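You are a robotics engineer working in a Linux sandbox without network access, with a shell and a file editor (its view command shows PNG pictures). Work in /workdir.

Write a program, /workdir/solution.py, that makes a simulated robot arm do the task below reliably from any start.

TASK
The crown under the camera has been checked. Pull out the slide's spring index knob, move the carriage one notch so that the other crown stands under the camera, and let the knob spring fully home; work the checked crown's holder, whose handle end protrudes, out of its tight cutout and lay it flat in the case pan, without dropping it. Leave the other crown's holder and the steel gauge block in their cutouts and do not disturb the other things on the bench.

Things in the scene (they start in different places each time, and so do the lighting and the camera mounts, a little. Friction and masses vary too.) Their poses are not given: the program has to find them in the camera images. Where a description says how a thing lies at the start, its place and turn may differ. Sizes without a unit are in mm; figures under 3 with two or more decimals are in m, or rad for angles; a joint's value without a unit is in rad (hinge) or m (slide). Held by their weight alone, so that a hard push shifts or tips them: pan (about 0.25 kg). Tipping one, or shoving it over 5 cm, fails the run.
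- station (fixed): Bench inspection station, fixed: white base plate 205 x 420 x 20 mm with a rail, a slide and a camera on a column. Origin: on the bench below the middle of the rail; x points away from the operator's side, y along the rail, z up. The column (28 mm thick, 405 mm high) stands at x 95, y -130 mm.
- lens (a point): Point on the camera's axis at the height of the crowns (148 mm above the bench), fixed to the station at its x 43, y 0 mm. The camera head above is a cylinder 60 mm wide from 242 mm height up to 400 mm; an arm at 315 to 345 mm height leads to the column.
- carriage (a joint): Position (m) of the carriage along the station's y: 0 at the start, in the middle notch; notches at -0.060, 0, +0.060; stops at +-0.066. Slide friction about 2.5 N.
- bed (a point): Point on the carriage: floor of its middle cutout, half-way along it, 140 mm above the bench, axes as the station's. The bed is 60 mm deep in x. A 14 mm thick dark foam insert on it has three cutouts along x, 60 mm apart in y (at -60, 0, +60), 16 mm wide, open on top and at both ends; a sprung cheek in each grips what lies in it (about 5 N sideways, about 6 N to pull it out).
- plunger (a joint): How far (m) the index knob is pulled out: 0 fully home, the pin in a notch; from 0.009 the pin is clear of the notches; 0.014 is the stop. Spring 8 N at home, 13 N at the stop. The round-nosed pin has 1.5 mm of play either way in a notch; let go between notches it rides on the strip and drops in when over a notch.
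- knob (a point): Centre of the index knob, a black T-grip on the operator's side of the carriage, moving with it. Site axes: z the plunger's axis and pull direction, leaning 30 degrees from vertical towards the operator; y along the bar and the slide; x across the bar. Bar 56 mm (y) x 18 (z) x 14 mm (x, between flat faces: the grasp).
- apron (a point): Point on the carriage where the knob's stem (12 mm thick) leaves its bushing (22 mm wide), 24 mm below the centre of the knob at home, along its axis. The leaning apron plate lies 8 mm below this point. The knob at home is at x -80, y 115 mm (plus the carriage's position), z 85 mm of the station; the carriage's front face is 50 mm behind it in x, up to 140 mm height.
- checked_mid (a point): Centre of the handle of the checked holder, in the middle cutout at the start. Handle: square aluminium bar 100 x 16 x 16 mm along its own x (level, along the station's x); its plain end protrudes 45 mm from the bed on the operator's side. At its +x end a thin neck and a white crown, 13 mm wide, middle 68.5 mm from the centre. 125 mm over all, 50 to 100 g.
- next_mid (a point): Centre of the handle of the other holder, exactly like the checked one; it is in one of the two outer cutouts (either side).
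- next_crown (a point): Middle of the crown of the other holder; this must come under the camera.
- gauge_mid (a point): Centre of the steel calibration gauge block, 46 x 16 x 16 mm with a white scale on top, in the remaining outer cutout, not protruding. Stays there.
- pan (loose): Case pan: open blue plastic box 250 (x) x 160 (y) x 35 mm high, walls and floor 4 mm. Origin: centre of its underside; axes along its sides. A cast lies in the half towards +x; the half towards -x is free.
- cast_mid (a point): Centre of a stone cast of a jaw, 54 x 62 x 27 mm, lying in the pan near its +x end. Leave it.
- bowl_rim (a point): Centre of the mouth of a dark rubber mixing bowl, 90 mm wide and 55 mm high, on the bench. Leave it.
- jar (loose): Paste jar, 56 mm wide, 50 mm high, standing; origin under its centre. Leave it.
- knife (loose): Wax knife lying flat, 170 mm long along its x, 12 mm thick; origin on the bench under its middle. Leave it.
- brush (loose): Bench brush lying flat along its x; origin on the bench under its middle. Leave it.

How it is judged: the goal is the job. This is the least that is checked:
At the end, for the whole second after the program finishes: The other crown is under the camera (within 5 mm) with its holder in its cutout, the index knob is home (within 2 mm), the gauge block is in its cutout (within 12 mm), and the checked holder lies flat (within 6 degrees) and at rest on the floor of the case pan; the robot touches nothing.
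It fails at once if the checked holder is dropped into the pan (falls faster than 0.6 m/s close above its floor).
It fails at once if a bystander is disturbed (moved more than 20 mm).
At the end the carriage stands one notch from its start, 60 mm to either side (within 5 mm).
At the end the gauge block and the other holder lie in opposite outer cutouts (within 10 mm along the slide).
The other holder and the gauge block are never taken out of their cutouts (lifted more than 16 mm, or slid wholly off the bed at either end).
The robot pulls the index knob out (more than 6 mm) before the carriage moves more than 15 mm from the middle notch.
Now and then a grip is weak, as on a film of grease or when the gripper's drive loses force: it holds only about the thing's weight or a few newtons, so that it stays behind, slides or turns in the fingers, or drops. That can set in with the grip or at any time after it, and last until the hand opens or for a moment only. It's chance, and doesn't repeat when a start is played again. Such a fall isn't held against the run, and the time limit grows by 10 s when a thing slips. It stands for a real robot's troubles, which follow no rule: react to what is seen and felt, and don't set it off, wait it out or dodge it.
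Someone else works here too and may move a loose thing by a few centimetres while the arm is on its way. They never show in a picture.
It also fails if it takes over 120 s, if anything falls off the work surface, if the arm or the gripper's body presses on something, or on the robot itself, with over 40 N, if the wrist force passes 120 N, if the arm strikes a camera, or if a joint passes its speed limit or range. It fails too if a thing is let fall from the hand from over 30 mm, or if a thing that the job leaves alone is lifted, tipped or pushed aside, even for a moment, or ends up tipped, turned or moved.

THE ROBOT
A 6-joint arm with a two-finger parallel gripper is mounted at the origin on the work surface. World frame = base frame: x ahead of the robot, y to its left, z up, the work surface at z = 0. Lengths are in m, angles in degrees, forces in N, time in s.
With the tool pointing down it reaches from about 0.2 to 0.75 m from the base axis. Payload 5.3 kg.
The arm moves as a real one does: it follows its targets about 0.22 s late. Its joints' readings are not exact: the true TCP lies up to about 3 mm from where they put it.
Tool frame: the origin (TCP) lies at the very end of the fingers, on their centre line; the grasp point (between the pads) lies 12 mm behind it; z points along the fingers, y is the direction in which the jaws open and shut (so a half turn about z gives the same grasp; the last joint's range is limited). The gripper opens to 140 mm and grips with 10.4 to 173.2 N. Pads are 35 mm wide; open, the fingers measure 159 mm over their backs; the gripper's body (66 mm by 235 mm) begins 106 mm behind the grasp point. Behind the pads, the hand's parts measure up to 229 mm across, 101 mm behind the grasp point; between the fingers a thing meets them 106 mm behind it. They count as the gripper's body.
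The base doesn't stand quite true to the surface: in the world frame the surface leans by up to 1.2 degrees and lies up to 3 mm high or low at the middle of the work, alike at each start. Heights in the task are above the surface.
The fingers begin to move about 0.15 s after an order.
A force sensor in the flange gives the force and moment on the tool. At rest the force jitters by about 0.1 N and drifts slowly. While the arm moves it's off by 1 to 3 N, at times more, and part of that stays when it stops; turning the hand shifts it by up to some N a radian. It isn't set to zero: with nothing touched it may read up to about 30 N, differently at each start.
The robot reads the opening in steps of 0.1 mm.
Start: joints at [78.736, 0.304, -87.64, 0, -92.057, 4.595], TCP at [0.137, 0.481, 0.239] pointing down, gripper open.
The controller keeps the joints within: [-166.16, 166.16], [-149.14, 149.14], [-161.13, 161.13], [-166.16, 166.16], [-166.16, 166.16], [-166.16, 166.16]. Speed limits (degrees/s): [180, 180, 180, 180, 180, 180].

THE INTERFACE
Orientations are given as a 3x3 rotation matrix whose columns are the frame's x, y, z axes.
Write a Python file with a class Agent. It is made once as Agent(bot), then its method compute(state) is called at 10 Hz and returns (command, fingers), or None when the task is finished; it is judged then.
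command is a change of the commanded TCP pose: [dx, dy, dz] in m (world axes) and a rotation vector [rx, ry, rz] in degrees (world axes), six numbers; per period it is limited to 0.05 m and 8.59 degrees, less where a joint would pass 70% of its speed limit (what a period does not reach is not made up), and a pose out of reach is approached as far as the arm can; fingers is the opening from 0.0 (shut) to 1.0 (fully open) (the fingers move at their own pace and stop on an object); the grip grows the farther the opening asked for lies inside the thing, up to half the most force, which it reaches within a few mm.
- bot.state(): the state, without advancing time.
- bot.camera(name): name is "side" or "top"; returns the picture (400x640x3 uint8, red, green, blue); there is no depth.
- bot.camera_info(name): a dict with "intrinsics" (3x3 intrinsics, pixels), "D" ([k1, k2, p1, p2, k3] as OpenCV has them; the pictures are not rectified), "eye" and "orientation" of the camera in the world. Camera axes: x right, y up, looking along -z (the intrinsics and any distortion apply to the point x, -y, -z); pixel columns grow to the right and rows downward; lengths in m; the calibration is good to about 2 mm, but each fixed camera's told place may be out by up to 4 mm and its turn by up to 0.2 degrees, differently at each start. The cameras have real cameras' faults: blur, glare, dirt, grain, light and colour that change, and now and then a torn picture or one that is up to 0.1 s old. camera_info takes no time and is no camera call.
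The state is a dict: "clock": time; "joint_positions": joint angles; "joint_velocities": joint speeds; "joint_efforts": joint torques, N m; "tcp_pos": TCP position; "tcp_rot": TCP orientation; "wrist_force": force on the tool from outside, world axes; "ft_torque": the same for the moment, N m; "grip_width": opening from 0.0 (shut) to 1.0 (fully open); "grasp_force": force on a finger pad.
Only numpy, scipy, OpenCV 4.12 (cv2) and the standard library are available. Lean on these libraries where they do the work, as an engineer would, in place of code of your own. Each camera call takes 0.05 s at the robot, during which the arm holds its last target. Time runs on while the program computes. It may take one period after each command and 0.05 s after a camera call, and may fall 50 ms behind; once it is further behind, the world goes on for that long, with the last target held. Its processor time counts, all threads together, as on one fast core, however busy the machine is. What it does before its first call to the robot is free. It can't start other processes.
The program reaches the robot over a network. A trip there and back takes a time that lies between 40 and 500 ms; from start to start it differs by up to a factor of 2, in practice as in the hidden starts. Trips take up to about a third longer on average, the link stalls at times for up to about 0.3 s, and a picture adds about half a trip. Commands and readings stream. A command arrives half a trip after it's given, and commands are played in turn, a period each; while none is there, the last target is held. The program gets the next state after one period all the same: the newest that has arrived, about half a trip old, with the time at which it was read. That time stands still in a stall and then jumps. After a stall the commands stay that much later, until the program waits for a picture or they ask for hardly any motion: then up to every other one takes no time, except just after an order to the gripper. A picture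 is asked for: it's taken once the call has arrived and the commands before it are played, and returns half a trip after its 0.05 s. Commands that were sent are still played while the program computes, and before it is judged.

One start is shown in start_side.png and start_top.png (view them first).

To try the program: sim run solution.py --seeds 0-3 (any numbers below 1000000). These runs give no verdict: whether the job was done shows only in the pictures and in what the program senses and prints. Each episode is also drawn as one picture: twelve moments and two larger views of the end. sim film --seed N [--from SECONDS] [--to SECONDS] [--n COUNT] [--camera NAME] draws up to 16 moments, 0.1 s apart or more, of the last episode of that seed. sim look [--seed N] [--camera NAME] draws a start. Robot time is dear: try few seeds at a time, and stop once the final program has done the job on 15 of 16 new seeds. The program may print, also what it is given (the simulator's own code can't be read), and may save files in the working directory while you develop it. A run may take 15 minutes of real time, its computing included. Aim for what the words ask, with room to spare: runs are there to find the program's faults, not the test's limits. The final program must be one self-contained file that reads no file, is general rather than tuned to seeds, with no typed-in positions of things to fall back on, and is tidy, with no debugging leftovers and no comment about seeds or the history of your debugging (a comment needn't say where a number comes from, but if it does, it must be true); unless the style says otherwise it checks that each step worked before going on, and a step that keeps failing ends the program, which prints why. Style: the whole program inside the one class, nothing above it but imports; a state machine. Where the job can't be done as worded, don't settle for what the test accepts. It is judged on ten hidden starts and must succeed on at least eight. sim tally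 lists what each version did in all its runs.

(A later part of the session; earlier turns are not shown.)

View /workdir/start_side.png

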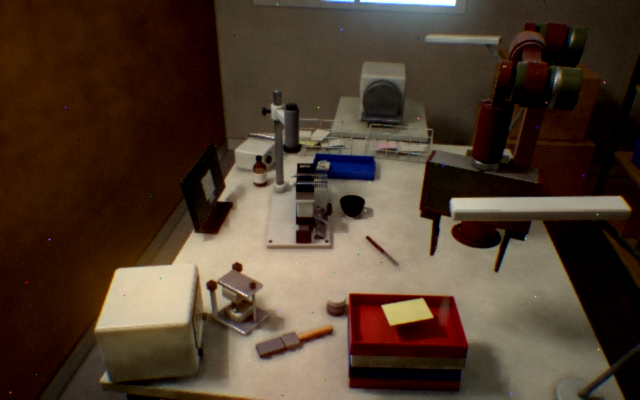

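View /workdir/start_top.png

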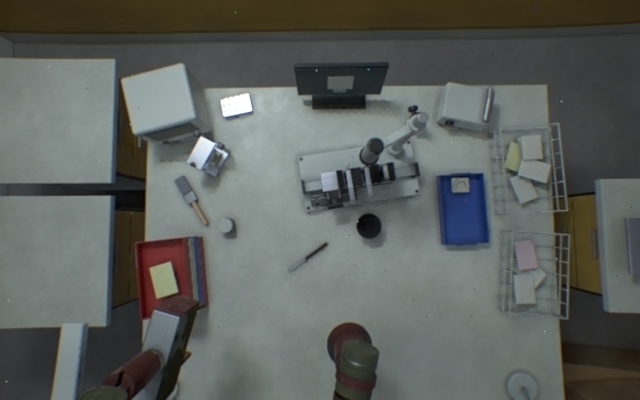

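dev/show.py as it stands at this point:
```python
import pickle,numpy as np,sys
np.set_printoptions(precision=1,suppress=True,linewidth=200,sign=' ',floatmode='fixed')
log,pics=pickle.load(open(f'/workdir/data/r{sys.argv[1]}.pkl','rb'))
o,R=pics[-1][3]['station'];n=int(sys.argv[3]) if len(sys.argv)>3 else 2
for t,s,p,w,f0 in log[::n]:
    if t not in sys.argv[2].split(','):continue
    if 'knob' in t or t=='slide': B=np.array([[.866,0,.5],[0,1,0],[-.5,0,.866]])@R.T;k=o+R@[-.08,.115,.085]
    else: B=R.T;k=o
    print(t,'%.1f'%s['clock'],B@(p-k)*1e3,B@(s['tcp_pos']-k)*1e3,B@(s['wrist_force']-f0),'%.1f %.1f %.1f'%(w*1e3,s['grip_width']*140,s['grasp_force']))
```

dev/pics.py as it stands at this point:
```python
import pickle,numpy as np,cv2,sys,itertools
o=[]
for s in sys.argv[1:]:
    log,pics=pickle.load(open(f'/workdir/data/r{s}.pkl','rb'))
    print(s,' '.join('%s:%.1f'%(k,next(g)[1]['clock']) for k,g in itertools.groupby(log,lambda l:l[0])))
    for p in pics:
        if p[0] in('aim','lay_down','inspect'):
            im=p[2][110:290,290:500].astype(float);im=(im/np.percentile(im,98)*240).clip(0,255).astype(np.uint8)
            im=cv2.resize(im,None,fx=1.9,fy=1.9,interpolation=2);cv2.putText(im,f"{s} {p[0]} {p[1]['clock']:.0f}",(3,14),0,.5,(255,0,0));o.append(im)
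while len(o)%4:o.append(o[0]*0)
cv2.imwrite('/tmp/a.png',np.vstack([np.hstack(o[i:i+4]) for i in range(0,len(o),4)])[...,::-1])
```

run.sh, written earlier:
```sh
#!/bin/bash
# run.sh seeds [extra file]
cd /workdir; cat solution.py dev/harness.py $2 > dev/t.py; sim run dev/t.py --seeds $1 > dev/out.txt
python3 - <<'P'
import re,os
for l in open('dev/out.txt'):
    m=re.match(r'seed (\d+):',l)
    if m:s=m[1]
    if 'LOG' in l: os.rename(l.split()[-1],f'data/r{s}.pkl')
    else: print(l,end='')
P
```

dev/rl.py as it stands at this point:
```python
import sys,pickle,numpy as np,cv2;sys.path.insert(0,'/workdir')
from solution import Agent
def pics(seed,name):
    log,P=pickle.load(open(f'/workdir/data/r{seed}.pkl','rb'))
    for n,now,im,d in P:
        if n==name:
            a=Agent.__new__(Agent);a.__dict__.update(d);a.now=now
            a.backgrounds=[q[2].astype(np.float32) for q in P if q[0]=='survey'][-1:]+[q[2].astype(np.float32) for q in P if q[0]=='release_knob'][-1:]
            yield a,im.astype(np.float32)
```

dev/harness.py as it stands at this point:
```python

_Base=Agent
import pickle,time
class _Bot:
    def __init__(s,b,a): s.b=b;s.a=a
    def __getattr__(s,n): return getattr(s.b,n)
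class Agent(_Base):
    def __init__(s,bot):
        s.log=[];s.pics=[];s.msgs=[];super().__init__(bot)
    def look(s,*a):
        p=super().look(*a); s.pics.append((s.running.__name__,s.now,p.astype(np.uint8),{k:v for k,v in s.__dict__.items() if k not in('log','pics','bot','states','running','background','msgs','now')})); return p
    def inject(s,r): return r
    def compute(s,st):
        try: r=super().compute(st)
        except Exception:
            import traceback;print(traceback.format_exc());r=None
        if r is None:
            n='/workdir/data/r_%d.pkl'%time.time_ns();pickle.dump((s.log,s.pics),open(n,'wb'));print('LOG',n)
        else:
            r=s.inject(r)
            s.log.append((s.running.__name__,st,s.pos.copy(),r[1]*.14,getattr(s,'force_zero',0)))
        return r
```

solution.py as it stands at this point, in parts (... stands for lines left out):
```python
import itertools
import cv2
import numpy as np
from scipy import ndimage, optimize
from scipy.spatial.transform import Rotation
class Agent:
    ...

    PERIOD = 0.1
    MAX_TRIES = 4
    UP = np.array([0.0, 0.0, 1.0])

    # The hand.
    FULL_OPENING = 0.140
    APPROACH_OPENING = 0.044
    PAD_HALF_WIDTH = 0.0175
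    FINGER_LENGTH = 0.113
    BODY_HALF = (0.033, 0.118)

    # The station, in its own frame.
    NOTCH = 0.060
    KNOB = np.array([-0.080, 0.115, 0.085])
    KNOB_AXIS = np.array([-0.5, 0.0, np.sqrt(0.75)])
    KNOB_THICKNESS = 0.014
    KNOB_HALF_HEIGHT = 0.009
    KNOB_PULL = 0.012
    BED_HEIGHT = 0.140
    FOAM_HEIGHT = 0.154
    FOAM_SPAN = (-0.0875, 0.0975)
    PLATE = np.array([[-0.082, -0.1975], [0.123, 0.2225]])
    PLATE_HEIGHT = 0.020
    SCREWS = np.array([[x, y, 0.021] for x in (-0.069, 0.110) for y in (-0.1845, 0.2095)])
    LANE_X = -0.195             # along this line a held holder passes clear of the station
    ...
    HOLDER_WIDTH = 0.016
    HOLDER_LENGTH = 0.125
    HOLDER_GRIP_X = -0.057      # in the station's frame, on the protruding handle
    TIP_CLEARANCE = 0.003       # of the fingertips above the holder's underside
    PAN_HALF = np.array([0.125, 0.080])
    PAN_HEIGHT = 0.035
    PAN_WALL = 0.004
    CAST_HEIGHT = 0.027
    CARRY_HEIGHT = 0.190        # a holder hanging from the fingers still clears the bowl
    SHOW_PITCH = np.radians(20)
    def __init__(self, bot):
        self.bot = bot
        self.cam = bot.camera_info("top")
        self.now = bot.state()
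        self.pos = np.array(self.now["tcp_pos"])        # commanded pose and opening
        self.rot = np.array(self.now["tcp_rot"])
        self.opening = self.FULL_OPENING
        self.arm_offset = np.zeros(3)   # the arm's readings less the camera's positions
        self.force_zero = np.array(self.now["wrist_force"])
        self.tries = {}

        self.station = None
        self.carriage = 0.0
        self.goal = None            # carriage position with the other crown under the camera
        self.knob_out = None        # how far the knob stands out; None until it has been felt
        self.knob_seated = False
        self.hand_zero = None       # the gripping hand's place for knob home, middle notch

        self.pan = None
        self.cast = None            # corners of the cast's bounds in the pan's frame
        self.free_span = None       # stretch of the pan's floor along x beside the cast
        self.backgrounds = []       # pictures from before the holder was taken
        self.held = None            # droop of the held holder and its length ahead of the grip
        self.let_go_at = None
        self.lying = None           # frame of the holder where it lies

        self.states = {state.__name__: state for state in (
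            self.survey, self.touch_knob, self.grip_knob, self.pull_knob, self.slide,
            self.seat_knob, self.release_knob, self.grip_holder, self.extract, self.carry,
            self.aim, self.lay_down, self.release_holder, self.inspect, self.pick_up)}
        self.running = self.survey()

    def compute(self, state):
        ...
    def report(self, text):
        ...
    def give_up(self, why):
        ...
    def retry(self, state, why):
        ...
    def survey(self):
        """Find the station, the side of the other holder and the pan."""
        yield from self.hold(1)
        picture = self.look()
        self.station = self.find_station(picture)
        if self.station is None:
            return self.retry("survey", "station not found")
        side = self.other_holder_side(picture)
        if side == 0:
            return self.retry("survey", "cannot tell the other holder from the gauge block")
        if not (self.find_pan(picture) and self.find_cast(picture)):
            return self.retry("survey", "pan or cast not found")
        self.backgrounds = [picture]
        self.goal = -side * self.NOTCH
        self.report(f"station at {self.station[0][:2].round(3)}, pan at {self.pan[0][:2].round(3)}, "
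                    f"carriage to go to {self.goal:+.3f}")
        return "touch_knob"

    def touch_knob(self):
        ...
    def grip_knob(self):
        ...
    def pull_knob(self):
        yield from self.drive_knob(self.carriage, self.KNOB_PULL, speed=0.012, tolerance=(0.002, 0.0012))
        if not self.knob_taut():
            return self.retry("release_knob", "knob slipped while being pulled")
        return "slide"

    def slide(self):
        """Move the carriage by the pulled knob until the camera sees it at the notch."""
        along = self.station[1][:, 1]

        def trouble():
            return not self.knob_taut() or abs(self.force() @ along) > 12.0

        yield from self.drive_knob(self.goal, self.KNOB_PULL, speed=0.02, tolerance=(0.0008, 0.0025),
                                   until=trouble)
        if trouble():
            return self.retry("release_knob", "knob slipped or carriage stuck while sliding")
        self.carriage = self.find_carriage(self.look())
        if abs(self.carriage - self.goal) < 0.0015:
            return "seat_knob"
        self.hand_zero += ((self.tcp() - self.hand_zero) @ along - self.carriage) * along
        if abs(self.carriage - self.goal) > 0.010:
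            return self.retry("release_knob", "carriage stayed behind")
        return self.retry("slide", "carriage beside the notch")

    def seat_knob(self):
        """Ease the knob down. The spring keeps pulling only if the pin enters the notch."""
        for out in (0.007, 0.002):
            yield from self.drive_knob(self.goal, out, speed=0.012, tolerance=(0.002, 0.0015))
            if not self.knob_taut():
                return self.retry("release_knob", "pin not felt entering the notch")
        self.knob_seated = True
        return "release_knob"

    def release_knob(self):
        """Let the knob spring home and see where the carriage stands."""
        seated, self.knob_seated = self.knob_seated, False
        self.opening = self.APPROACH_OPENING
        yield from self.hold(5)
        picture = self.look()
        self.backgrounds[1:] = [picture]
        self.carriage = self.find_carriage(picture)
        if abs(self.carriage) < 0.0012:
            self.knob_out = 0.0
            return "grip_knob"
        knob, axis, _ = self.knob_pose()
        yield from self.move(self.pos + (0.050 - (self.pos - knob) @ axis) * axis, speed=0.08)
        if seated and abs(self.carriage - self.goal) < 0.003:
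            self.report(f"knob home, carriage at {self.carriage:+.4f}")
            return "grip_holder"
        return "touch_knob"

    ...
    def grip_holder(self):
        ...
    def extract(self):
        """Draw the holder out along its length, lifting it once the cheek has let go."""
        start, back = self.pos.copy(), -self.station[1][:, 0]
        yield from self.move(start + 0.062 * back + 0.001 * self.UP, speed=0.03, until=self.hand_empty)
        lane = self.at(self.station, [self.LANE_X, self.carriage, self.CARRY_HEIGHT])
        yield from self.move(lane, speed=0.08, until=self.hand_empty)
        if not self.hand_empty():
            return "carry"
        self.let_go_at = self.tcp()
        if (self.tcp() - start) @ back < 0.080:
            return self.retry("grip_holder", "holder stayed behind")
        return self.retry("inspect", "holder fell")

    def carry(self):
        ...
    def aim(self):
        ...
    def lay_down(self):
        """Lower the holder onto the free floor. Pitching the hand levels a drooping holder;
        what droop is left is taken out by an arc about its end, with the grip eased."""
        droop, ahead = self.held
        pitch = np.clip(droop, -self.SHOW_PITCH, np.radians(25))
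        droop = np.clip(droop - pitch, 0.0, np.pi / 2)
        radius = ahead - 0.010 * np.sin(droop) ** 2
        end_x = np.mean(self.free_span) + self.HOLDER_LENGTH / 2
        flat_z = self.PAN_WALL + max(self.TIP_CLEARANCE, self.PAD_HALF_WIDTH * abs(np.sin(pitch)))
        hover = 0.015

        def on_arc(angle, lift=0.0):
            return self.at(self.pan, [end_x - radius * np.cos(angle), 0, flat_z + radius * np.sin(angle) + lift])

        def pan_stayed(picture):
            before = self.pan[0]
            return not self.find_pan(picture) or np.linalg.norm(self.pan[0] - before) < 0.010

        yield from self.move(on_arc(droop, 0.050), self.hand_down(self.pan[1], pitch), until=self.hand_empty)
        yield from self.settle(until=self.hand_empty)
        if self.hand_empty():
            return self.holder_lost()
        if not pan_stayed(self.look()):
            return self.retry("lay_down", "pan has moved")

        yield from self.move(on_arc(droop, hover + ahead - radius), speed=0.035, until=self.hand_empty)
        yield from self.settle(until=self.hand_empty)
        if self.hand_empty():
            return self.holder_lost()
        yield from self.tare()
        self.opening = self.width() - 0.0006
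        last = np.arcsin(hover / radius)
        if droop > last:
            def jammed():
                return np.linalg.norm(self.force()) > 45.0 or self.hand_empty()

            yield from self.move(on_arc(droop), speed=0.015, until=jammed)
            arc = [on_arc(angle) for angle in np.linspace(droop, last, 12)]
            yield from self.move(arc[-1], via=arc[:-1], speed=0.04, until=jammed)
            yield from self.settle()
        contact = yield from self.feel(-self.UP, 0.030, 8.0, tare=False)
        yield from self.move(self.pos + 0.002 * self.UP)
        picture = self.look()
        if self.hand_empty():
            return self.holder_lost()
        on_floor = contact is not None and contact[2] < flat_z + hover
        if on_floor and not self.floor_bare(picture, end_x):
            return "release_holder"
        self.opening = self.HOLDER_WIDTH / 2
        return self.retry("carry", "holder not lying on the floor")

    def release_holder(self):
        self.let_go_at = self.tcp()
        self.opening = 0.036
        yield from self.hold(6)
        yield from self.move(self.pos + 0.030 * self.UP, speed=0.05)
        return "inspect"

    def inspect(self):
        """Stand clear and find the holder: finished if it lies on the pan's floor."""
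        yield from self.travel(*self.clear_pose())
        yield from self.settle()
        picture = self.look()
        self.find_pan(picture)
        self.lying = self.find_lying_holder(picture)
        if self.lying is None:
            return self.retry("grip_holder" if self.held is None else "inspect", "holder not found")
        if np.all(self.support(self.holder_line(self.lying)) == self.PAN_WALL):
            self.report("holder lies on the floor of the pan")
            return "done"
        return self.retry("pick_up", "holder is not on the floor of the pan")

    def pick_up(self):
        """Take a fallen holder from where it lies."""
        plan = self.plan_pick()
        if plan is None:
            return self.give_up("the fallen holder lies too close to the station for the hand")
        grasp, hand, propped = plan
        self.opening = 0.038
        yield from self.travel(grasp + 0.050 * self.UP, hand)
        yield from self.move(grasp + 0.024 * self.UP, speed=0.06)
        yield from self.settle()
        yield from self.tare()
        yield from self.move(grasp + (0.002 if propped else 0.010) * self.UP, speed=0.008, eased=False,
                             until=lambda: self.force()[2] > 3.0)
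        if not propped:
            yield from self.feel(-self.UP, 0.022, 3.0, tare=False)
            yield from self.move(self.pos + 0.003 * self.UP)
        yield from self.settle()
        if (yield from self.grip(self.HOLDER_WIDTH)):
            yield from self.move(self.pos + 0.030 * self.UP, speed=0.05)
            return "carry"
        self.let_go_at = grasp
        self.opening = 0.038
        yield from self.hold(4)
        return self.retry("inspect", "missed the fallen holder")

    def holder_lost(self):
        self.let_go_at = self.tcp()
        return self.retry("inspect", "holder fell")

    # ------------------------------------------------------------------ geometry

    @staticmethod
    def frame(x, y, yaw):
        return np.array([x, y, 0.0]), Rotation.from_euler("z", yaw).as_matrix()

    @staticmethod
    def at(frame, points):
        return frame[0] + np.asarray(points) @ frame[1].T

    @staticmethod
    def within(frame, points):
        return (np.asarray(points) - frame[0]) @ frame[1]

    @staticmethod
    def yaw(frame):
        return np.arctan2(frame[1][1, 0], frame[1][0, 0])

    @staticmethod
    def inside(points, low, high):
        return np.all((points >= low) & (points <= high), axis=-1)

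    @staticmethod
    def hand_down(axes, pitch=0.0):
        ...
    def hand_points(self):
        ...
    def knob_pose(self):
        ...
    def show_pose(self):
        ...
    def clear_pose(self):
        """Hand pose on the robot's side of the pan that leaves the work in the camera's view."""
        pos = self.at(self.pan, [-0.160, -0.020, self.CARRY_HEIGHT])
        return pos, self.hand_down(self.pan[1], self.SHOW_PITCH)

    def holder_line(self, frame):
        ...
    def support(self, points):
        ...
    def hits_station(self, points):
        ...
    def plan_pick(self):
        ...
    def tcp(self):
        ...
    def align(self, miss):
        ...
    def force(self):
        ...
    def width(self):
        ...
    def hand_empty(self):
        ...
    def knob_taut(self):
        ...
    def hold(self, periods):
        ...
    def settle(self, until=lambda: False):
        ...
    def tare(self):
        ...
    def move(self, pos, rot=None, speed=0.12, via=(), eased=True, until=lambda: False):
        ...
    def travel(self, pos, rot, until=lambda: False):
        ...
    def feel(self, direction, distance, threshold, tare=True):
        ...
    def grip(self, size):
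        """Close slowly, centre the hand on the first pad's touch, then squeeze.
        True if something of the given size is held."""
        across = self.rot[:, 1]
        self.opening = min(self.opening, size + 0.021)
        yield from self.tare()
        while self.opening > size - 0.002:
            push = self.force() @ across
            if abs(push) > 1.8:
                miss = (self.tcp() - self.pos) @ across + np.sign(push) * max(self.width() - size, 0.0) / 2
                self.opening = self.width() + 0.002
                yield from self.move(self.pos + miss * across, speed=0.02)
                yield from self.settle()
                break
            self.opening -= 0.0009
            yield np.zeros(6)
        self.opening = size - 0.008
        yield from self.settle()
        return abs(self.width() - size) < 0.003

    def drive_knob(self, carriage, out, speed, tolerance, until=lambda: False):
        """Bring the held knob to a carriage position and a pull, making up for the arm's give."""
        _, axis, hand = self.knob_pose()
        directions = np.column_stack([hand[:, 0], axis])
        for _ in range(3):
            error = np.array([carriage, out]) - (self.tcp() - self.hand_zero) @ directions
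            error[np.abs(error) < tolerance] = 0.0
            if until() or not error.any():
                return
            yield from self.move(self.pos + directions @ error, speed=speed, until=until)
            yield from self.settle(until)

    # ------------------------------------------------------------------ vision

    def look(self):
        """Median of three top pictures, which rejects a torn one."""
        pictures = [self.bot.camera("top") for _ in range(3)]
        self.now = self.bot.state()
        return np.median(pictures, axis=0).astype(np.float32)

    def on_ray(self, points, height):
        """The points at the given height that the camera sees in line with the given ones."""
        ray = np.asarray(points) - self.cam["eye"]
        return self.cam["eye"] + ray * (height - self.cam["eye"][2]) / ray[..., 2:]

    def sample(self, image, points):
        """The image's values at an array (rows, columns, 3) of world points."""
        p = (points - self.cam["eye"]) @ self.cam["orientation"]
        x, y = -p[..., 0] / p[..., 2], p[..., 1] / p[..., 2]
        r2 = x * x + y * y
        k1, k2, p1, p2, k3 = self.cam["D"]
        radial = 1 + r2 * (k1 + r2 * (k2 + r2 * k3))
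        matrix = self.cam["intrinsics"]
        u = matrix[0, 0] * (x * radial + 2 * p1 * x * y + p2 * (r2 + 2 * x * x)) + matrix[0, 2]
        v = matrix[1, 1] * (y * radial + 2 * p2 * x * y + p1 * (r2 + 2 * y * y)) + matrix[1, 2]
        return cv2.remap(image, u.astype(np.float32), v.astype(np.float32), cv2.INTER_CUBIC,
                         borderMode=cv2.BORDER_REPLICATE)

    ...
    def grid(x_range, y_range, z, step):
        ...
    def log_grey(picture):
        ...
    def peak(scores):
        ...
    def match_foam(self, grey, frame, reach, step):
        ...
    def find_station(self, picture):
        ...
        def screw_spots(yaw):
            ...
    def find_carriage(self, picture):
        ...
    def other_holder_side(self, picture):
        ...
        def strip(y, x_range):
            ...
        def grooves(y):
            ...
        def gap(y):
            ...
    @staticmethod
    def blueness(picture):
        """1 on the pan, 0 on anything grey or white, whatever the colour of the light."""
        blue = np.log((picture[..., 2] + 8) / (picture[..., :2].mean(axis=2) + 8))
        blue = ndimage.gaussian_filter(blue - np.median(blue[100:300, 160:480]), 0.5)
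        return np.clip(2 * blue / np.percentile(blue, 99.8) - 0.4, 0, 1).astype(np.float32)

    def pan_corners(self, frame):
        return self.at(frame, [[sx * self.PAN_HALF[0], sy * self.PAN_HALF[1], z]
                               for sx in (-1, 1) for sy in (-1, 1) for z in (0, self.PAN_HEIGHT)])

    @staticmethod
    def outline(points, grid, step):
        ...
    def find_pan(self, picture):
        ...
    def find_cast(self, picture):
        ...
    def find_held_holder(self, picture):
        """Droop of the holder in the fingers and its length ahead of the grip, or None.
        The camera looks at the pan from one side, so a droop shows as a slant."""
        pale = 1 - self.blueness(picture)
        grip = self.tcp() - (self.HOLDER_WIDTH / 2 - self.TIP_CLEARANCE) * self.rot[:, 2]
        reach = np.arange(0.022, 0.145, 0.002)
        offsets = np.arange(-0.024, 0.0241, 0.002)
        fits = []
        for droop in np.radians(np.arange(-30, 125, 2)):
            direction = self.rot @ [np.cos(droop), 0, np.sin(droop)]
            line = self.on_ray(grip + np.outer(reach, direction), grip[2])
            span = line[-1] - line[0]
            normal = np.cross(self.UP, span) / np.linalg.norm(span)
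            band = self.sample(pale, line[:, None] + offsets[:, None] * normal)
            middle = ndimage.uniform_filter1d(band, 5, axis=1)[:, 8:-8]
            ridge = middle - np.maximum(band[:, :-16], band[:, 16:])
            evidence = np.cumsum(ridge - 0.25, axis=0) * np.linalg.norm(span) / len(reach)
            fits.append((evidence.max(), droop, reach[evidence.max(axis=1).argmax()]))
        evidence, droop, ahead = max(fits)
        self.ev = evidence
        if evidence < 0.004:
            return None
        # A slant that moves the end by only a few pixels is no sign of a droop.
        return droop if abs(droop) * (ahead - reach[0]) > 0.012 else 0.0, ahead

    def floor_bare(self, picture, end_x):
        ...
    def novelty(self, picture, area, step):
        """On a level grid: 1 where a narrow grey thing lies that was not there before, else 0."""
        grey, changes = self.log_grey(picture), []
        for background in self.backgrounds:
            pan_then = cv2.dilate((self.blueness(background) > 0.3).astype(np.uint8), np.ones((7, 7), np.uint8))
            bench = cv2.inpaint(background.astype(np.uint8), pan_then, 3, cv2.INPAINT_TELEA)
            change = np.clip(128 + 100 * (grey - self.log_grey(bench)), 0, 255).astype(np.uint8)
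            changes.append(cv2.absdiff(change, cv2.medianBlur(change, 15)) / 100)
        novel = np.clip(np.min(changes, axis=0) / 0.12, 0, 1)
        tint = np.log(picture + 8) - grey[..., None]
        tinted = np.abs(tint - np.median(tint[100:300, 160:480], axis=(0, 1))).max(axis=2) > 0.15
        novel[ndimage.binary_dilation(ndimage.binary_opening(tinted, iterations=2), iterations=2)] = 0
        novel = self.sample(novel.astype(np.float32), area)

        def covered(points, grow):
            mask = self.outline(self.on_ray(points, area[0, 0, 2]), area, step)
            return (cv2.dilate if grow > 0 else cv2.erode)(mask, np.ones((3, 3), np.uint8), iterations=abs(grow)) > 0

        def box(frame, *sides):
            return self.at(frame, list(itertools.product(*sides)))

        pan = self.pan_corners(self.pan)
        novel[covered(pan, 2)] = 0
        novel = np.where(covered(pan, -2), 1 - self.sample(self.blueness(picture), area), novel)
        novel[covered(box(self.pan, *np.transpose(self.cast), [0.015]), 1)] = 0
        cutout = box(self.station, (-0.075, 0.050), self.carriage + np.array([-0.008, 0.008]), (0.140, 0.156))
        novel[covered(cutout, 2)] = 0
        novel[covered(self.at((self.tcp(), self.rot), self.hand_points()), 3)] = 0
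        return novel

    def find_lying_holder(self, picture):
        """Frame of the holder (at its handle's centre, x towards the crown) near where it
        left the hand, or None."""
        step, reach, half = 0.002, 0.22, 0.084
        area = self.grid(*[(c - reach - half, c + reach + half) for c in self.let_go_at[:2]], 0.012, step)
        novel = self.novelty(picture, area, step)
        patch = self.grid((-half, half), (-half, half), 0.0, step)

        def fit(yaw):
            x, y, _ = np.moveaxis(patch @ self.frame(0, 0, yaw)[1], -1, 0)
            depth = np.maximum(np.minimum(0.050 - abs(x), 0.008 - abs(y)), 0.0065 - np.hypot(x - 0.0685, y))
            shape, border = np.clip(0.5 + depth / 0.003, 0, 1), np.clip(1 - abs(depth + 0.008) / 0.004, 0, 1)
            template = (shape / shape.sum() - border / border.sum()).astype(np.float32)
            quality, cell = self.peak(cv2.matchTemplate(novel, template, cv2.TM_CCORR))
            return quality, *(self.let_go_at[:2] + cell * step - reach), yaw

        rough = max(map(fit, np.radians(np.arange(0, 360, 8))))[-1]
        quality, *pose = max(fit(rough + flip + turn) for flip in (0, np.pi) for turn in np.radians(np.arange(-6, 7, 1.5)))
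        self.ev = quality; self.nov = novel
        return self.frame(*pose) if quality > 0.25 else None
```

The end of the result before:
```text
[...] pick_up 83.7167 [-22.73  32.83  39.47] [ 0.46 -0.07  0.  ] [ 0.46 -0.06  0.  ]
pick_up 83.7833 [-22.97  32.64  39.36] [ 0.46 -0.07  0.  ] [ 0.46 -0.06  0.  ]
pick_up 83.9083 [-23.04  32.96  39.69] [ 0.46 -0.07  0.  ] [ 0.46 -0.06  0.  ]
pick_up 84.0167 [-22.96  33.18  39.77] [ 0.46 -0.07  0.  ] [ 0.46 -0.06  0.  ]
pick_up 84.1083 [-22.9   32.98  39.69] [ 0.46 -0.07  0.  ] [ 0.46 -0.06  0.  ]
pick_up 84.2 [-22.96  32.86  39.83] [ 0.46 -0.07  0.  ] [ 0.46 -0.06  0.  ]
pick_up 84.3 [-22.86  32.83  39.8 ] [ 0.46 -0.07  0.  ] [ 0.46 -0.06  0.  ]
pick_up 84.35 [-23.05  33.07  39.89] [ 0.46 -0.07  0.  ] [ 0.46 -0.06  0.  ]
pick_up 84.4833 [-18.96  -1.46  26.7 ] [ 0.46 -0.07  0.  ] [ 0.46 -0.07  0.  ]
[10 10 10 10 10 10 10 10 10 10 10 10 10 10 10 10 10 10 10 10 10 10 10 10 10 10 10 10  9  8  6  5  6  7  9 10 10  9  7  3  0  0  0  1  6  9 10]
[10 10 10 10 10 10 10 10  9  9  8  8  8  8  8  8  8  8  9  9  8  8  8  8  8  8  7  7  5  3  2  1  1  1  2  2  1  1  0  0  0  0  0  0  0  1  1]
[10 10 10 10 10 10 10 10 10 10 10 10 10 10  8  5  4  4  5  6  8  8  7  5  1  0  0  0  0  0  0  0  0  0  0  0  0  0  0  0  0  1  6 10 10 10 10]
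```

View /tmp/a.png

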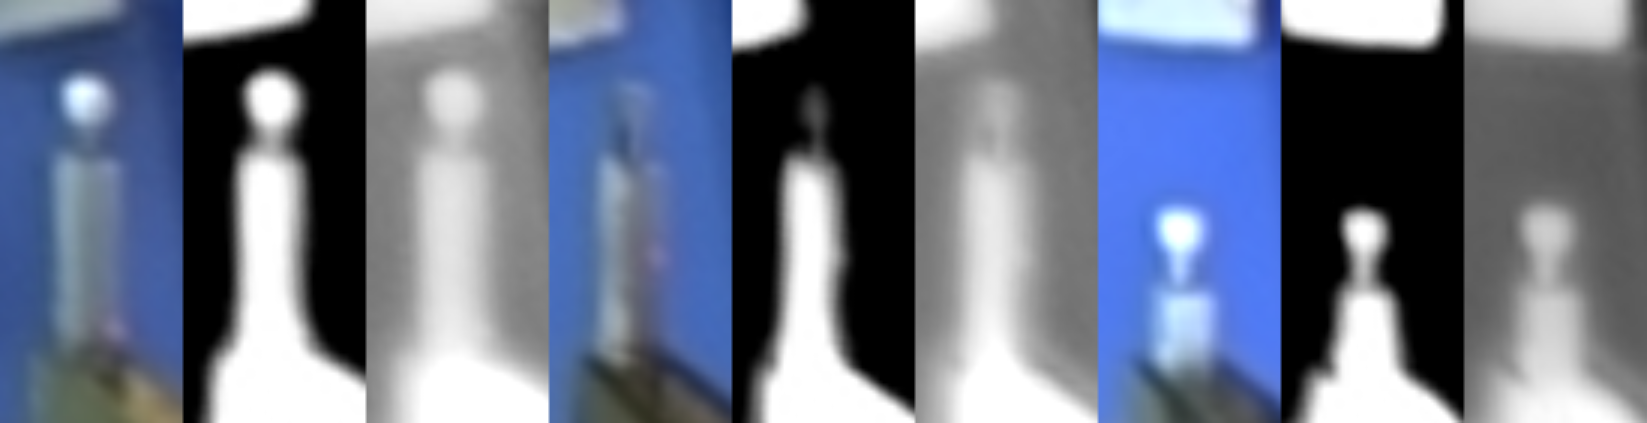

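```bash
cd /workdir; python3 dev/show.py 5 pick_up 2 | tail -52; cd dev; python3 - <<'E'
from rl import *
o=[]
for s in(3,4,5):
  for a,im in pics(s,'inspect'):
    a.find_pan(im);f=a.find_lying_holder(im);print(s,a.ev,f[0],np.degrees(a.yaw(f)),a.arm_offset);o.append(a.nov[::-1,::-1]*255)
cv2.imwrite('/tmp/a.png',np.hstack(o).clip(0,255).astype(np.uint8))
E
```

View /tmp/a.png

```text
pick_up 75.1 [-148.5  -95.9   24.0] [-144.1  -96.0   26.3] [-0.2  0.6  0.0] 38.0 38.0 0.0
pick_up 75.3 [-148.5  -95.9   24.0] [-144.0  -96.0   25.8] [-0.3  0.5 -0.5] 38.0 38.0 0.0
pick_up 75.5 [-148.5  -95.9   24.0] [-144.0  -96.0   25.6] [-0.6  0.7 -0.5] 38.0 38.0 0.0
pick_up 75.7 [-148.5  -95.9   23.2] [-144.1  -96.0   25.6] [-0.0 -0.1 -0.2] 38.0 38.0 0.0
pick_up 75.9 [-148.5  -95.9   21.7] [-144.1  -96.0   25.6] [ 0.1 -0.1 -0.0] 38.0 38.0 0.0
pick_up 76.1 [-148.5  -95.9   20.1] [-144.2  -96.0   25.4] [-0.0 -0.2  0.0] 38.0 38.0 0.0
pick_up 76.3 [-148.5  -95.9   18.6] [-144.0  -96.0   24.4] [ 0.2 -0.6  0.5] 38.0 38.0 0.0
pick_up 76.5 [-148.5  -95.9   17.0] [-144.1  -96.0   23.0] [ 0.1  0.0  0.1] 38.0 38.0 0.0
pick_up 76.7 [-148.5  -95.9   15.4] [-144.1  -96.0   21.6] [ 0.1 -0.4  0.1] 38.0 38.0 0.0
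pick_up 76.9 [-148.5  -95.9   13.9] [-144.1  -96.0   20.1] [ 0.4  0.0  0.5] 38.0 38.0 0.0
pick_up 77.1 [-148.5  -95.9   12.3] [-144.1  -96.0   18.4] [-0.0 -0.4 -0.2] 38.0 38.0 0.0
pick_up 77.3 [-148.5  -95.9   10.8] [-144.1  -96.0   17.1] [-0.0 -0.5 -0.2] 38.0 38.0 0.0
pick_up 77.5 [-148.5  -95.9    9.7] [-144.1  -96.0   15.5] [ 0.5 -0.4  0.1] 38.0 38.0 0.0
pick_up 77.7 [-148.5  -95.9    9.1] [-144.1  -96.0   13.8] [ 0.2 -0.2  0.4] 38.0 38.0 0.0
pick_up 77.9 [-148.5  -95.9    8.5] [-144.1  -96.0   12.6] [-0.0 -0.5  0.5] 38.0 38.0 0.0
pick_up 78.1 [-148.5  -95.9    7.9] [-144.1  -96.0   11.3] [-0.0 -0.3  0.4] 38.0 38.0 0.0
pick_up 78.3 [-148.5  -95.9    7.3] [-144.1  -96.0   10.7] [ 0.3 -0.1  0.5] 38.0 38.0 0.0
pick_up 78.5 [-148.5  -95.9    6.7] [-144.1  -96.0   10.1] [-0.0 -0.5  0.2] 38.0 38.0 0.0
pick_up 78.7 [-148.5  -95.9    6.1] [-144.1  -96.0    9.5] [-0.0 -0.6 -0.0] 38.0 38.0 0.0
pick_up 78.9 [-148.5  -95.9    5.5] [-144.1  -96.0    8.9] [-0.1 -0.8  0.1] 38.0 38.0 0.0
pick_up 79.1 [-148.5  -95.9    4.9] [-144.1  -96.0    8.4] [-0.0 -0.9  0.2] 38.0 38.0 0.0
pick_up 79.3 [-148.5  -95.9    4.4] [-144.1  -96.5    7.8] [-0.0 -0.5  0.4] 38.0 38.0 0.0
pick_up 79.5 [-148.5  -95.9    3.8] [-144.1  -96.5    7.2] [-0.1 -0.2  0.6] 38.0 38.0 0.0
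pick_up 79.7 [-148.5  -95.9    3.2] [-144.1  -96.5    6.6] [-0.2 -0.4  0.5] 38.0 38.0 0.0
pick_up 79.9 [-148.5  -95.9    2.6] [-144.1  -96.5    6.1] [-0.1 -0.4  0.4] 38.0 38.0 0.0
pick_up 80.1 [-148.5  -95.9    2.0] [-144.1  -96.5    5.4] [ 0.1 -0.0  0.9] 38.0 38.0 0.0
pick_up 80.3 [-148.5  -95.9    1.4] [-144.1  -96.5    4.8] [-0.0 -0.2  0.4] 38.0 38.0 0.0
pick_up 80.5 [-148.5  -95.9    0.8] [-144.1  -96.5    4.2] [ 0.2  0.0  0.8] 38.0 38.0 0.0
pick_up 80.7 [-148.5  -95.9    0.2] [-144.1  -96.5    3.6] [ 0.6 -0.8  0.6] 38.0 38.0 0.0
pick_up 80.8 [-148.5  -95.9   -0.4] [-144.1  -96.5    3.2] [ 0.0 -0.3  0.4] 38.0 38.0 0.0
pick_up 81.1 [-148.5  -95.9    2.3] [-144.1  -96.5    2.6] [-1.0 -0.1  3.9] 38.0 38.0 1.7
pick_up 81.3 [-148.5  -95.9    2.3] [-144.1  -96.5    2.6] [-3.7  0.5 10.6] 38.0 38.0 5.1
pick_up 81.5 [-148.5  -95.9    2.3] [-144.1  -96.5    2.5] [-5.0  1.0 15.5] 38.0 38.0 7.5
pick_up 81.7 [-148.5  -95.9    2.3] [-144.0  -96.5    2.5] [-5.0  1.2 15.4] 38.0 38.0 7.5
pick_up 81.9 [-148.5  -95.9    2.3] [-144.1  -96.5    2.5] [-5.1  0.9 15.6] 38.0 38.0 7.5
pick_up 82.1 [-148.5  -95.9    2.3] [-144.1  -96.5    2.5] [-5.3  0.9 15.6] 37.0 38.0 7.5
pick_up 82.3 [-148.5  -95.9    2.3] [-144.1  -96.5    2.5] [ 0.0  0.1  0.4] 36.1 38.0 7.5
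pick_up 82.5 [-148.2  -96.7    2.3] [-144.0  -96.6    2.6] [ 4.7 -8.8 -4.5] 39.4 37.4 5.1
pick_up 82.7 [-146.3 -101.0    2.3] [-143.9  -96.6    2.6] [ 6.0 -9.4 -5.7] 39.4 37.1 4.7
pick_up 82.9 [-144.5 -105.4    2.3] [-143.9  -96.6    2.6] [ 7.6 -7.4 -6.6] 39.4 35.8 4.2
pick_up 83.1 [-144.1 -106.1    2.3] [-144.5  -95.2    2.5] [-10.2  12.0  21.0] 39.4 39.0 18.0
pick_up 83.2 [-144.1 -106.1    2.3] [-144.6  -95.2    2.5] [-10.2  12.6  22.0] 39.4 39.1 18.3
pick_up 83.5 [-144.1 -106.1    2.3] [-144.5  -95.4    2.6] [-21.8  30.2  37.8] 39.4 39.0 26.3
pick_up 83.7 [-144.1 -106.1    2.3] [-144.6  -95.5    2.6] [-23.0  32.6  39.5] 39.4 38.9 27.2
pick_up 83.9 [-144.1 -106.1    2.3] [-144.6  -95.5    2.6] [-23.3  32.8  39.7] 8.0 38.9 27.3
pick_up 84.1 [-144.1 -106.1    2.3] [-144.6  -95.5    2.6] [-23.2  32.8  39.7] 8.0 38.9 27.3
pick_up 84.3 [-144.1 -106.1    2.3] [-144.6  -95.5    2.6] [-23.1  32.6  39.8] 8.0 38.9 27.3
pick_up 84.5 [-144.1 -106.1    2.3] [-142.1 -101.4    2.5] [-19.0  -1.6  26.7] 8.0 16.2 88.5
pick_up 84.7 [-144.1 -106.1    2.3] [-142.3 -101.7    2.5] [-11.7   2.7  18.5] 8.0 15.7 94.9
pick_up 84.9 [-144.1 -106.1   10.1] [-142.3 -101.7    2.5] [-11.4   2.3  18.4] 8.0 15.7 94.9
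pick_up 85.1 [-144.1 -106.1   24.5] [-142.3 -101.7    2.5] [-11.6   2.0  18.4] 8.0 15.7 94.9
pick_up 85.3 [-144.1 -106.1   32.3] [-142.2 -101.7    2.5] [-11.0   2.2  17.8] 8.0 15.7 94.9
3 0.8198929 [ 0.52353616 -0.39142729  0.        ] 5.0 [0.00297314 0.00098725 0.00048458]
4 0.7653078 [ 0.53565525 -0.39508249  0.        ] 13.0 [ 0.00444791 -0.0035979   0.00013867]
5 0.5112485 [ 0.45569192 -0.06392815  0.        ] 22.500000000000004 [ 0.00424399 -0.00039042  0.00108997]
5 0.8853241 [ 0.51103422 -0.29795218  0.        ] 1.5000000000000002 [ 0.00424399 -0.00039042  0.00108997]
```

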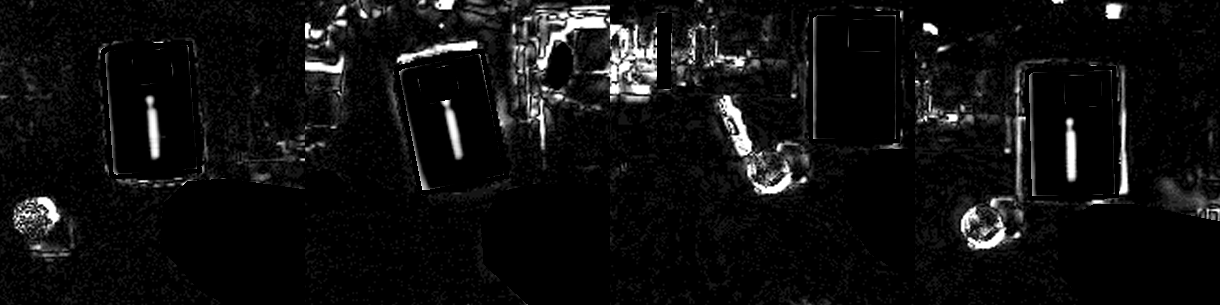

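```bash
cd /workdir; python3 - <<'E'
s=open('solution.py').read()
def R(a,b):
    global s
    assert s.count(a)==1,(s.count(a),a)
    s=s.replace(a,b)
# knob
R('''        yield from self.drive_knob(self.carriage, self.KNOB_PULL, speed=0.012, tolerance=(0.002, 0.0012))
''','''        yield from self.drive_knob(self.carriage, self.KNOB_PULL, lead=(0.0, 0.002), slack=(0.004, 0.0015))
''')
R('''        yield from self.drive_knob(self.goal, self.KNOB_PULL, speed=0.02, tolerance=(0.0008, 0.0025),
                                   until=trouble)
''','''        lead = (0.001 * np.sign(self.goal - self.carriage), 0.0)
        yield from self.drive_knob(self.goal, self.KNOB_PULL, lead, slack=(0.001, 0.0025), until=trouble)
''')
R('''self.drive_knob(self.goal, out, speed=0.012, tolerance=(0.002, 0.0015))''','''self.drive_knob(self.goal, out, lead=(0.0, -0.001), slack=(0.002, 0.0015))''')
R('for out in (0.007, 0.002):','for out in (0.007, 0.0025):')
a=s.index('    def drive_knob');b=s.index('    # ------------------------------------------------------------------ vision')
s=s[:a]+'''    def drive_knob(self, carriage, out, lead, slack, until=lambda: False):
        """Bring the held knob to a carriage position and a pull. The first move aims past
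        them by lead, for the arm's friction; further ones remove errors larger than slack."""
        _, axis, hand = self.knob_pose()
        directions, target = np.column_stack([hand[:, 0], axis]), np.array([carriage, out])
        error = target + lead - (self.pos - self.hand_zero) @ directions
        for _ in range(3):
            yield from self.move(self.pos + directions @ error, speed=0.02, until=until)
            yield from self.settle(until)
            error = target - (self.tcp() - self.hand_zero) @ directions
            error[np.abs(error) < slack] = 0.0
            if until() or not error.any():
                return

'''+s[b:]
# grip
R('''        self.opening = size - 0.008
        yield from self.settle()
        return abs(self.width() - size) < 0.003
''','''        for _ in range(self.MAX_TRIES):
            self.opening = size - 0.008
            yield from self.settle()
            if abs(self.width() - size) > 0.003:
                return False
            if self.now["grasp_force"] > 40.0:
                return True
            self.report("the grip is weak; taking a new one")
            self.opening = size + 0.012
            yield from self.hold(6)
        return False
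''')
R("True if something of the given size is held.","True if something of the given size is firmly held.")
R('''        yield from self.move(start + 0.062 * back + 0.001 * self.UP, speed=0.03, until=self.hand_empty)
''','''        start += 0.003 * self.UP
        yield from self.move(start + 0.062 * back, via=[start + 0.003 * back], speed=0.03, until=self.hand_empty)
''')
R("@ back < 0.080","@ back < 0.095")
# lay down
R('''        end_x = np.mean(self.free_span) + self.HOLDER_LENGTH / 2
''','''        with_fingers = ahead + self.PAD_HALF_WIDTH + self.PAN_HEIGHT * np.tan(max(pitch, 0.0))
        end_x = np.mean(self.free_span) + max(self.HOLDER_LENGTH, with_fingers) / 2
''')
a=s.index('        yield from self.move(on_arc(droop, hover + ahead');b=s.index('        self.opening = self.HOLDER_WIDTH / 2')
s=s[:a]+'''        def jammed():
            return np.linalg.norm(self.force()) > 30.0 or self.hand_empty()

        yield from self.tare()
        last = np.arcsin(hover / radius)
        if droop > last:
            self.opening = self.EASED_OPENING
            yield from self.move(on_arc(droop), speed=0.025, until=jammed)
            arc = [on_arc(angle) for angle in np.linspace(droop, last, 12)]
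            yield from self.move(arc[-1], via=arc[:-1], speed=0.04, until=jammed)
        else:
            yield from self.move(on_arc(0.0, hover), speed=0.035, until=jammed)
        yield from self.settle(until=self.hand_empty)
        if self.hand_empty():
            return self.holder_lost()
        self.opening = self.EASED_OPENING
        contact = yield from self.feel(-self.UP, 0.028, 8.0, tare=False)
        yield from self.move(self.pos + 0.002 * self.UP)
        picture = self.look()
        if self.hand_empty():
            return self.holder_lost()
        on_floor = contact is not None and contact[2] < flat_z + hover - 0.002
        if on_floor and not self.floor_bare(picture, end_x):
            return "release_holder"
'''+s[b:]
R('''    APPROACH_OPENING = 0.044
''','''    APPROACH_OPENING = 0.044
    EASED_OPENING = 0.0155      # holds the holder, but lets the floor turn it in the fingers
''')
# pick
R('''            yield from self.feel(-self.UP, 0.022, 3.0, tare=False)
            yield from self.move(self.pos + 0.003 * self.UP)
''','''            contact = yield from self.feel(-self.UP, 0.022, 3.0, tare=False)
            height = grasp[2] if contact is None else contact[2]
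            yield from self.move(np.r_[self.pos[:2], height + self.TIP_CLEARANCE], speed=0.03)
''')
R('''        self.let_go_at = grasp
''','''        self.backgrounds.append(self.last_look)     # what was seen there was not the holder
''')
R('''        self.backgrounds = [picture]
''','''        self.backgrounds = [(picture, self.pan)]
''')
R("self.backgrounds[1:] = [picture]","self.backgrounds[1:] = [(picture, self.pan)]")
R("# pictures from before the holder was taken","# pictures without the fallen holder, each with the pan's frame\n        self.last_look = None\n        self.other_side = False     # where the arm stands while the holder is looked for")
R('''        self.lying = self.find_lying_holder(picture)
        if self.lying is None:
''','''        self.last_look = picture, self.pan
        self.lying = self.find_lying_holder(picture)
        if self.lying is None:
            self.other_side = not self.other_side
''')
R('''        """Hand pose on the robot's side of the pan that leaves the work in the camera's view."""
''','''        """Hand pose that leaves the work in the camera's view: behind the pan, or else
        at the far end of the station."""
        if self.other_side:
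            return self.at(self.station, [self.LANE_X, 0.250, self.CARRY_HEIGHT]), self.hand_down(self.station[1])
''')
# vision
a=s.index('    def sample(');b=s.index('    @staticmethod\n    def grid')
s=s[:a]+'''    def pixels(self, points):
        """Where the points show in the top picture."""
        p = (points - self.cam["eye"]) @ self.cam["orientation"]
        x, y = -p[..., 0] / p[..., 2], p[..., 1] / p[..., 2]
        r2 = x * x + y * y
        k1, k2, p1, p2, k3 = self.cam["D"]
        radial = 1 + r2 * (k1 + r2 * (k2 + r2 * k3))
        bent = np.stack([x * radial + 2 * p1 * x * y + p2 * (r2 + 2 * x * x),
                         y * radial + 2 * p2 * x * y + p1 * (r2 + 2 * y * y)], axis=-1)
        matrix = self.cam["intrinsics"]
        return (bent * np.diag(matrix)[:2] + matrix[:2, 2]).astype(np.float32)

    def sample(self, image, points):
        """The image's values at an array (rows, columns, 3) of points."""
        return cv2.remap(image, self.pixels(points), None, cv2.INTER_CUBIC, borderMode=cv2.BORDER_REPLICATE)

'''+s[b:]
a=s.index('    @staticmethod\n    def blueness');b=s.index('    def pan_corners')
s=s[:a]+'''    @staticmethod
    def blue_ratio(picture):
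        """About 0 on grey or white and 1 on the bluest part of the pan, in light of any colour."""
        blue = np.log((picture[..., 2] + 8) / (picture[..., :2].mean(axis=2) + 8))
        blue = ndimage.gaussian_filter(blue - np.median(blue[100:300, 160:480]), 0.5)
        return (blue / np.percentile(blue, 99.8)).astype(np.float32)

    def blueness(self, picture):
        """Soft mask of the pan."""
        return np.clip(2 * self.blue_ratio(picture) - 0.4, 0, 1)

'''+s[b:]
R("        pale = 1 - self.blueness(picture)\n        grip","        pale = -np.maximum(self.blue_ratio(picture), 0)\n        grip")
R("ridge - 0.25","ridge - 0.17")
R("if evidence < 0.004:","if evidence < 0.003:")
R("        self.ev = evidence\n","        self.ev = evidence\n")
R("else 0.0, ahead\n","else 0.0, ahead - 0.004     # less the blur\n")
R('''        for background in self.backgrounds:
            pan_then = cv2.dilate((self.blueness(background) > 0.3).astype(np.uint8), np.ones((7, 7), np.uint8))
''','''        for background, pan in self.backgrounds:
            pan_then = np.zeros(grey.shape, np.uint8)
            cv2.fillConvexPoly(pan_then, cv2.convexHull(self.pixels(self.pan_corners(pan)).astype(np.int32)), 1)
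            moved = np.linalg.norm(pan[0] - self.pan[0]) > 0.005
            pan_then = cv2.dilate(pan_then, np.ones((9, 9), np.uint8)) * np.uint8(moved)
''')
R('''            quality, cell = self.peak(cv2.matchTemplate(novel, template, cv2.TM_CCORR))
''','''            quality, cell = self.peak(cv2.matchTemplate(novel, template, cv2.TM_CCORR) - remoteness)
''')
R('''        patch = self.grid((-half, half), (-half, half), 0.0, step)
''','''        patch = self.grid((-half, half), (-half, half), 0.0, step)
        distance = np.linalg.norm(self.grid((-reach, reach), (-reach, reach), 0.0, step), axis=2)
        remoteness = 1.5 * np.maximum(distance - 0.12, 0)
''')
open('solution.py','w').write(s)
E
sed -i "s/'background',/'backgrounds','last_look',/" dev/harness.py
cd dev; python3 - <<'E'
s=open('rl.py').read()
s=s.replace("[q[2].astype(np.float32) for q in P if q[0]=='survey'][-1:]+[q[2].astype(np.float32) for q in P if q[0]=='release_knob'][-1:]","[(P[0][2].astype(np.float32),P[1][3]['pan'])]+[(q[2].astype(np.float32),q[3]['pan']) for q in P if q[0]=='release_knob'][-1:]")
open('rl.py','w').write(s)
from rl import *
o=[]
for s in(3,4,5):
  for a,im in pics(s,'aim'): print(s,a.find_held_holder(im),a.ev)
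  for a,im in pics(s,'lay_down'): p=a.pan;print(s,a.find_pan(im),((a.pan[0]-p[0])*1e3).round(1),np.degrees(a.yaw(p)-a.yaw(a.pan)))
  for a,im in pics(s,'inspect'):
    a.find_pan(im);f=a.find_lying_holder(im);print(s,a.ev,f[0],np.degrees(a.yaw(f)))
E
cat > p1.py <<'E'
    def plan(s):
        k=int(abs(s.station[0][0])*100) if s.station else 0
        return {57:[('carry',10,12,.015975)],55:[('carry',10,3,.015985)],56:[('carry',10,3,.015985)],53:[('carry',10,25,.01596)]}.get(k,[])
E
cd ..; dev/run.sh 6-8 "dev/inj.py dev/p1.py"; python3 dev/pics.py 6 7 8
```

View /tmp/a.png

```text
3 (0.0, np.float64(0.11200000000000007)) 0.03423523969518899
3 True [0.2 0.5 0. ] 0.0
3 True [-0.4 -0.8  0. ] 0.0
3 0.819892942905426 [ 0.52353616 -0.39142729  0.        ] 5.0
4 (0.0, np.float64(0.10800000000000007)) 0.03311267558489285
4 True [ 1.2 -1.4  0. ] 0.0
4 True [ 0.3 -1.7  0. ] 0.0
4 0.7653077840805054 [ 0.53565525 -0.39508249  0.        ] 13.0
5 (0.0, np.float64(0.06800000000000003)) 0.021896798450372155
5 True [ 1.2 -1.9  0. ] 0.0
5 True [ 1.3 -2.1  0. ] 0.0
5 0.5112485289573669 [ 0.45569192 -0.06392815  0.        ] 22.500000000000004
5 0.8853241205215454 [ 0.51103422 -0.29795218  0.        ] 1.5000000000000002
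seed 6: stopped at 51.64 s: the force at the wrist passed 120 N (51.64 s, 0.42 s of it while the program computed)
  peaks (forces smoothed over 0.04 s; joint_speed as a share of its limit): {'wrist_N': 120.34, 'joint_speed': 0.31}
  printed:
      1.3 s: station at [0.573 0.144], pan at [ 0.444 -0.319], carriage to go to -0.060
     30.8 s: knob home, carriage at -0.0592
    INJECT carry 10 12 0.015975
     45.8 s: holder fell; going to inspect
     49.2 s: holder is not on the floor of the pan; going to pick_up
seed 7: ran (49.9 s, 0.43 s of it while the program computed)
  peaks (forces smoothed over 0.04 s; joint_speed as a share of its limit): {'wrist_N': 35.12, 'joint_speed': 0.33}
  printed:
      1.5 s: station at [0.559 0.066], pan at [ 0.534 -0.296], carriage to go to -0.060
     31.2 s: knob home, carriage at -0.0589
    INJECT carry 10 3 0.015985
     44.8 s: holder fell; going to inspect
     48.2 s: holder lies on the floor of the pan
seed 8: ran (85.95 s, 0.95 s of it while the program computed)
  peaks (forces smoothed over 0.04 s; joint_speed as a share of its limit): {'wrist_N': 41.34, 'joint_speed': 0.34}
  printed:
      1.5 s: station at [0.534 0.096], pan at [ 0.508 -0.404], carriage to go to +0.060
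     29.6 s: knob home, carriage at +0.0596
    INJECT carry 10 25 0.01596
     46.7 s: holder fell; going to inspect
     50.0 s: holder is not on the floor of the pan; going to pick_up
     64.0 s: missed the fallen holder; going to inspect
     68.9 s: holder not found; going to grip_holder
     80.2 s: no holder in the cutout; going to inspect
     84.2 s: holder is not on the floor of the pan; going to pick_up
     84.2 s: giving up: the fallen holder lies too close to the station for the hand
seed 6 drawn, picture: /workdir/pics/film_25_6.png
seed 7 drawn, picture: /workdir/pics/film_25_7.png
seed 8 drawn, picture: /workdir/pics/film_25_8.png
3 run
Traceback (most recent call last):
  File "/workdir/dev/pics.py", line 4, in <module>
    log,pics=pickle.load(open(f'/workdir/data/r{s}.pkl','rb'))
                         ~~~~^^^^^^^^^^^^^^^^^^^^^^^^^^^^^^^^
FileNotFoundError: [Errno 2] No such file or directory: '/workdir/data/r6.pkl'
```

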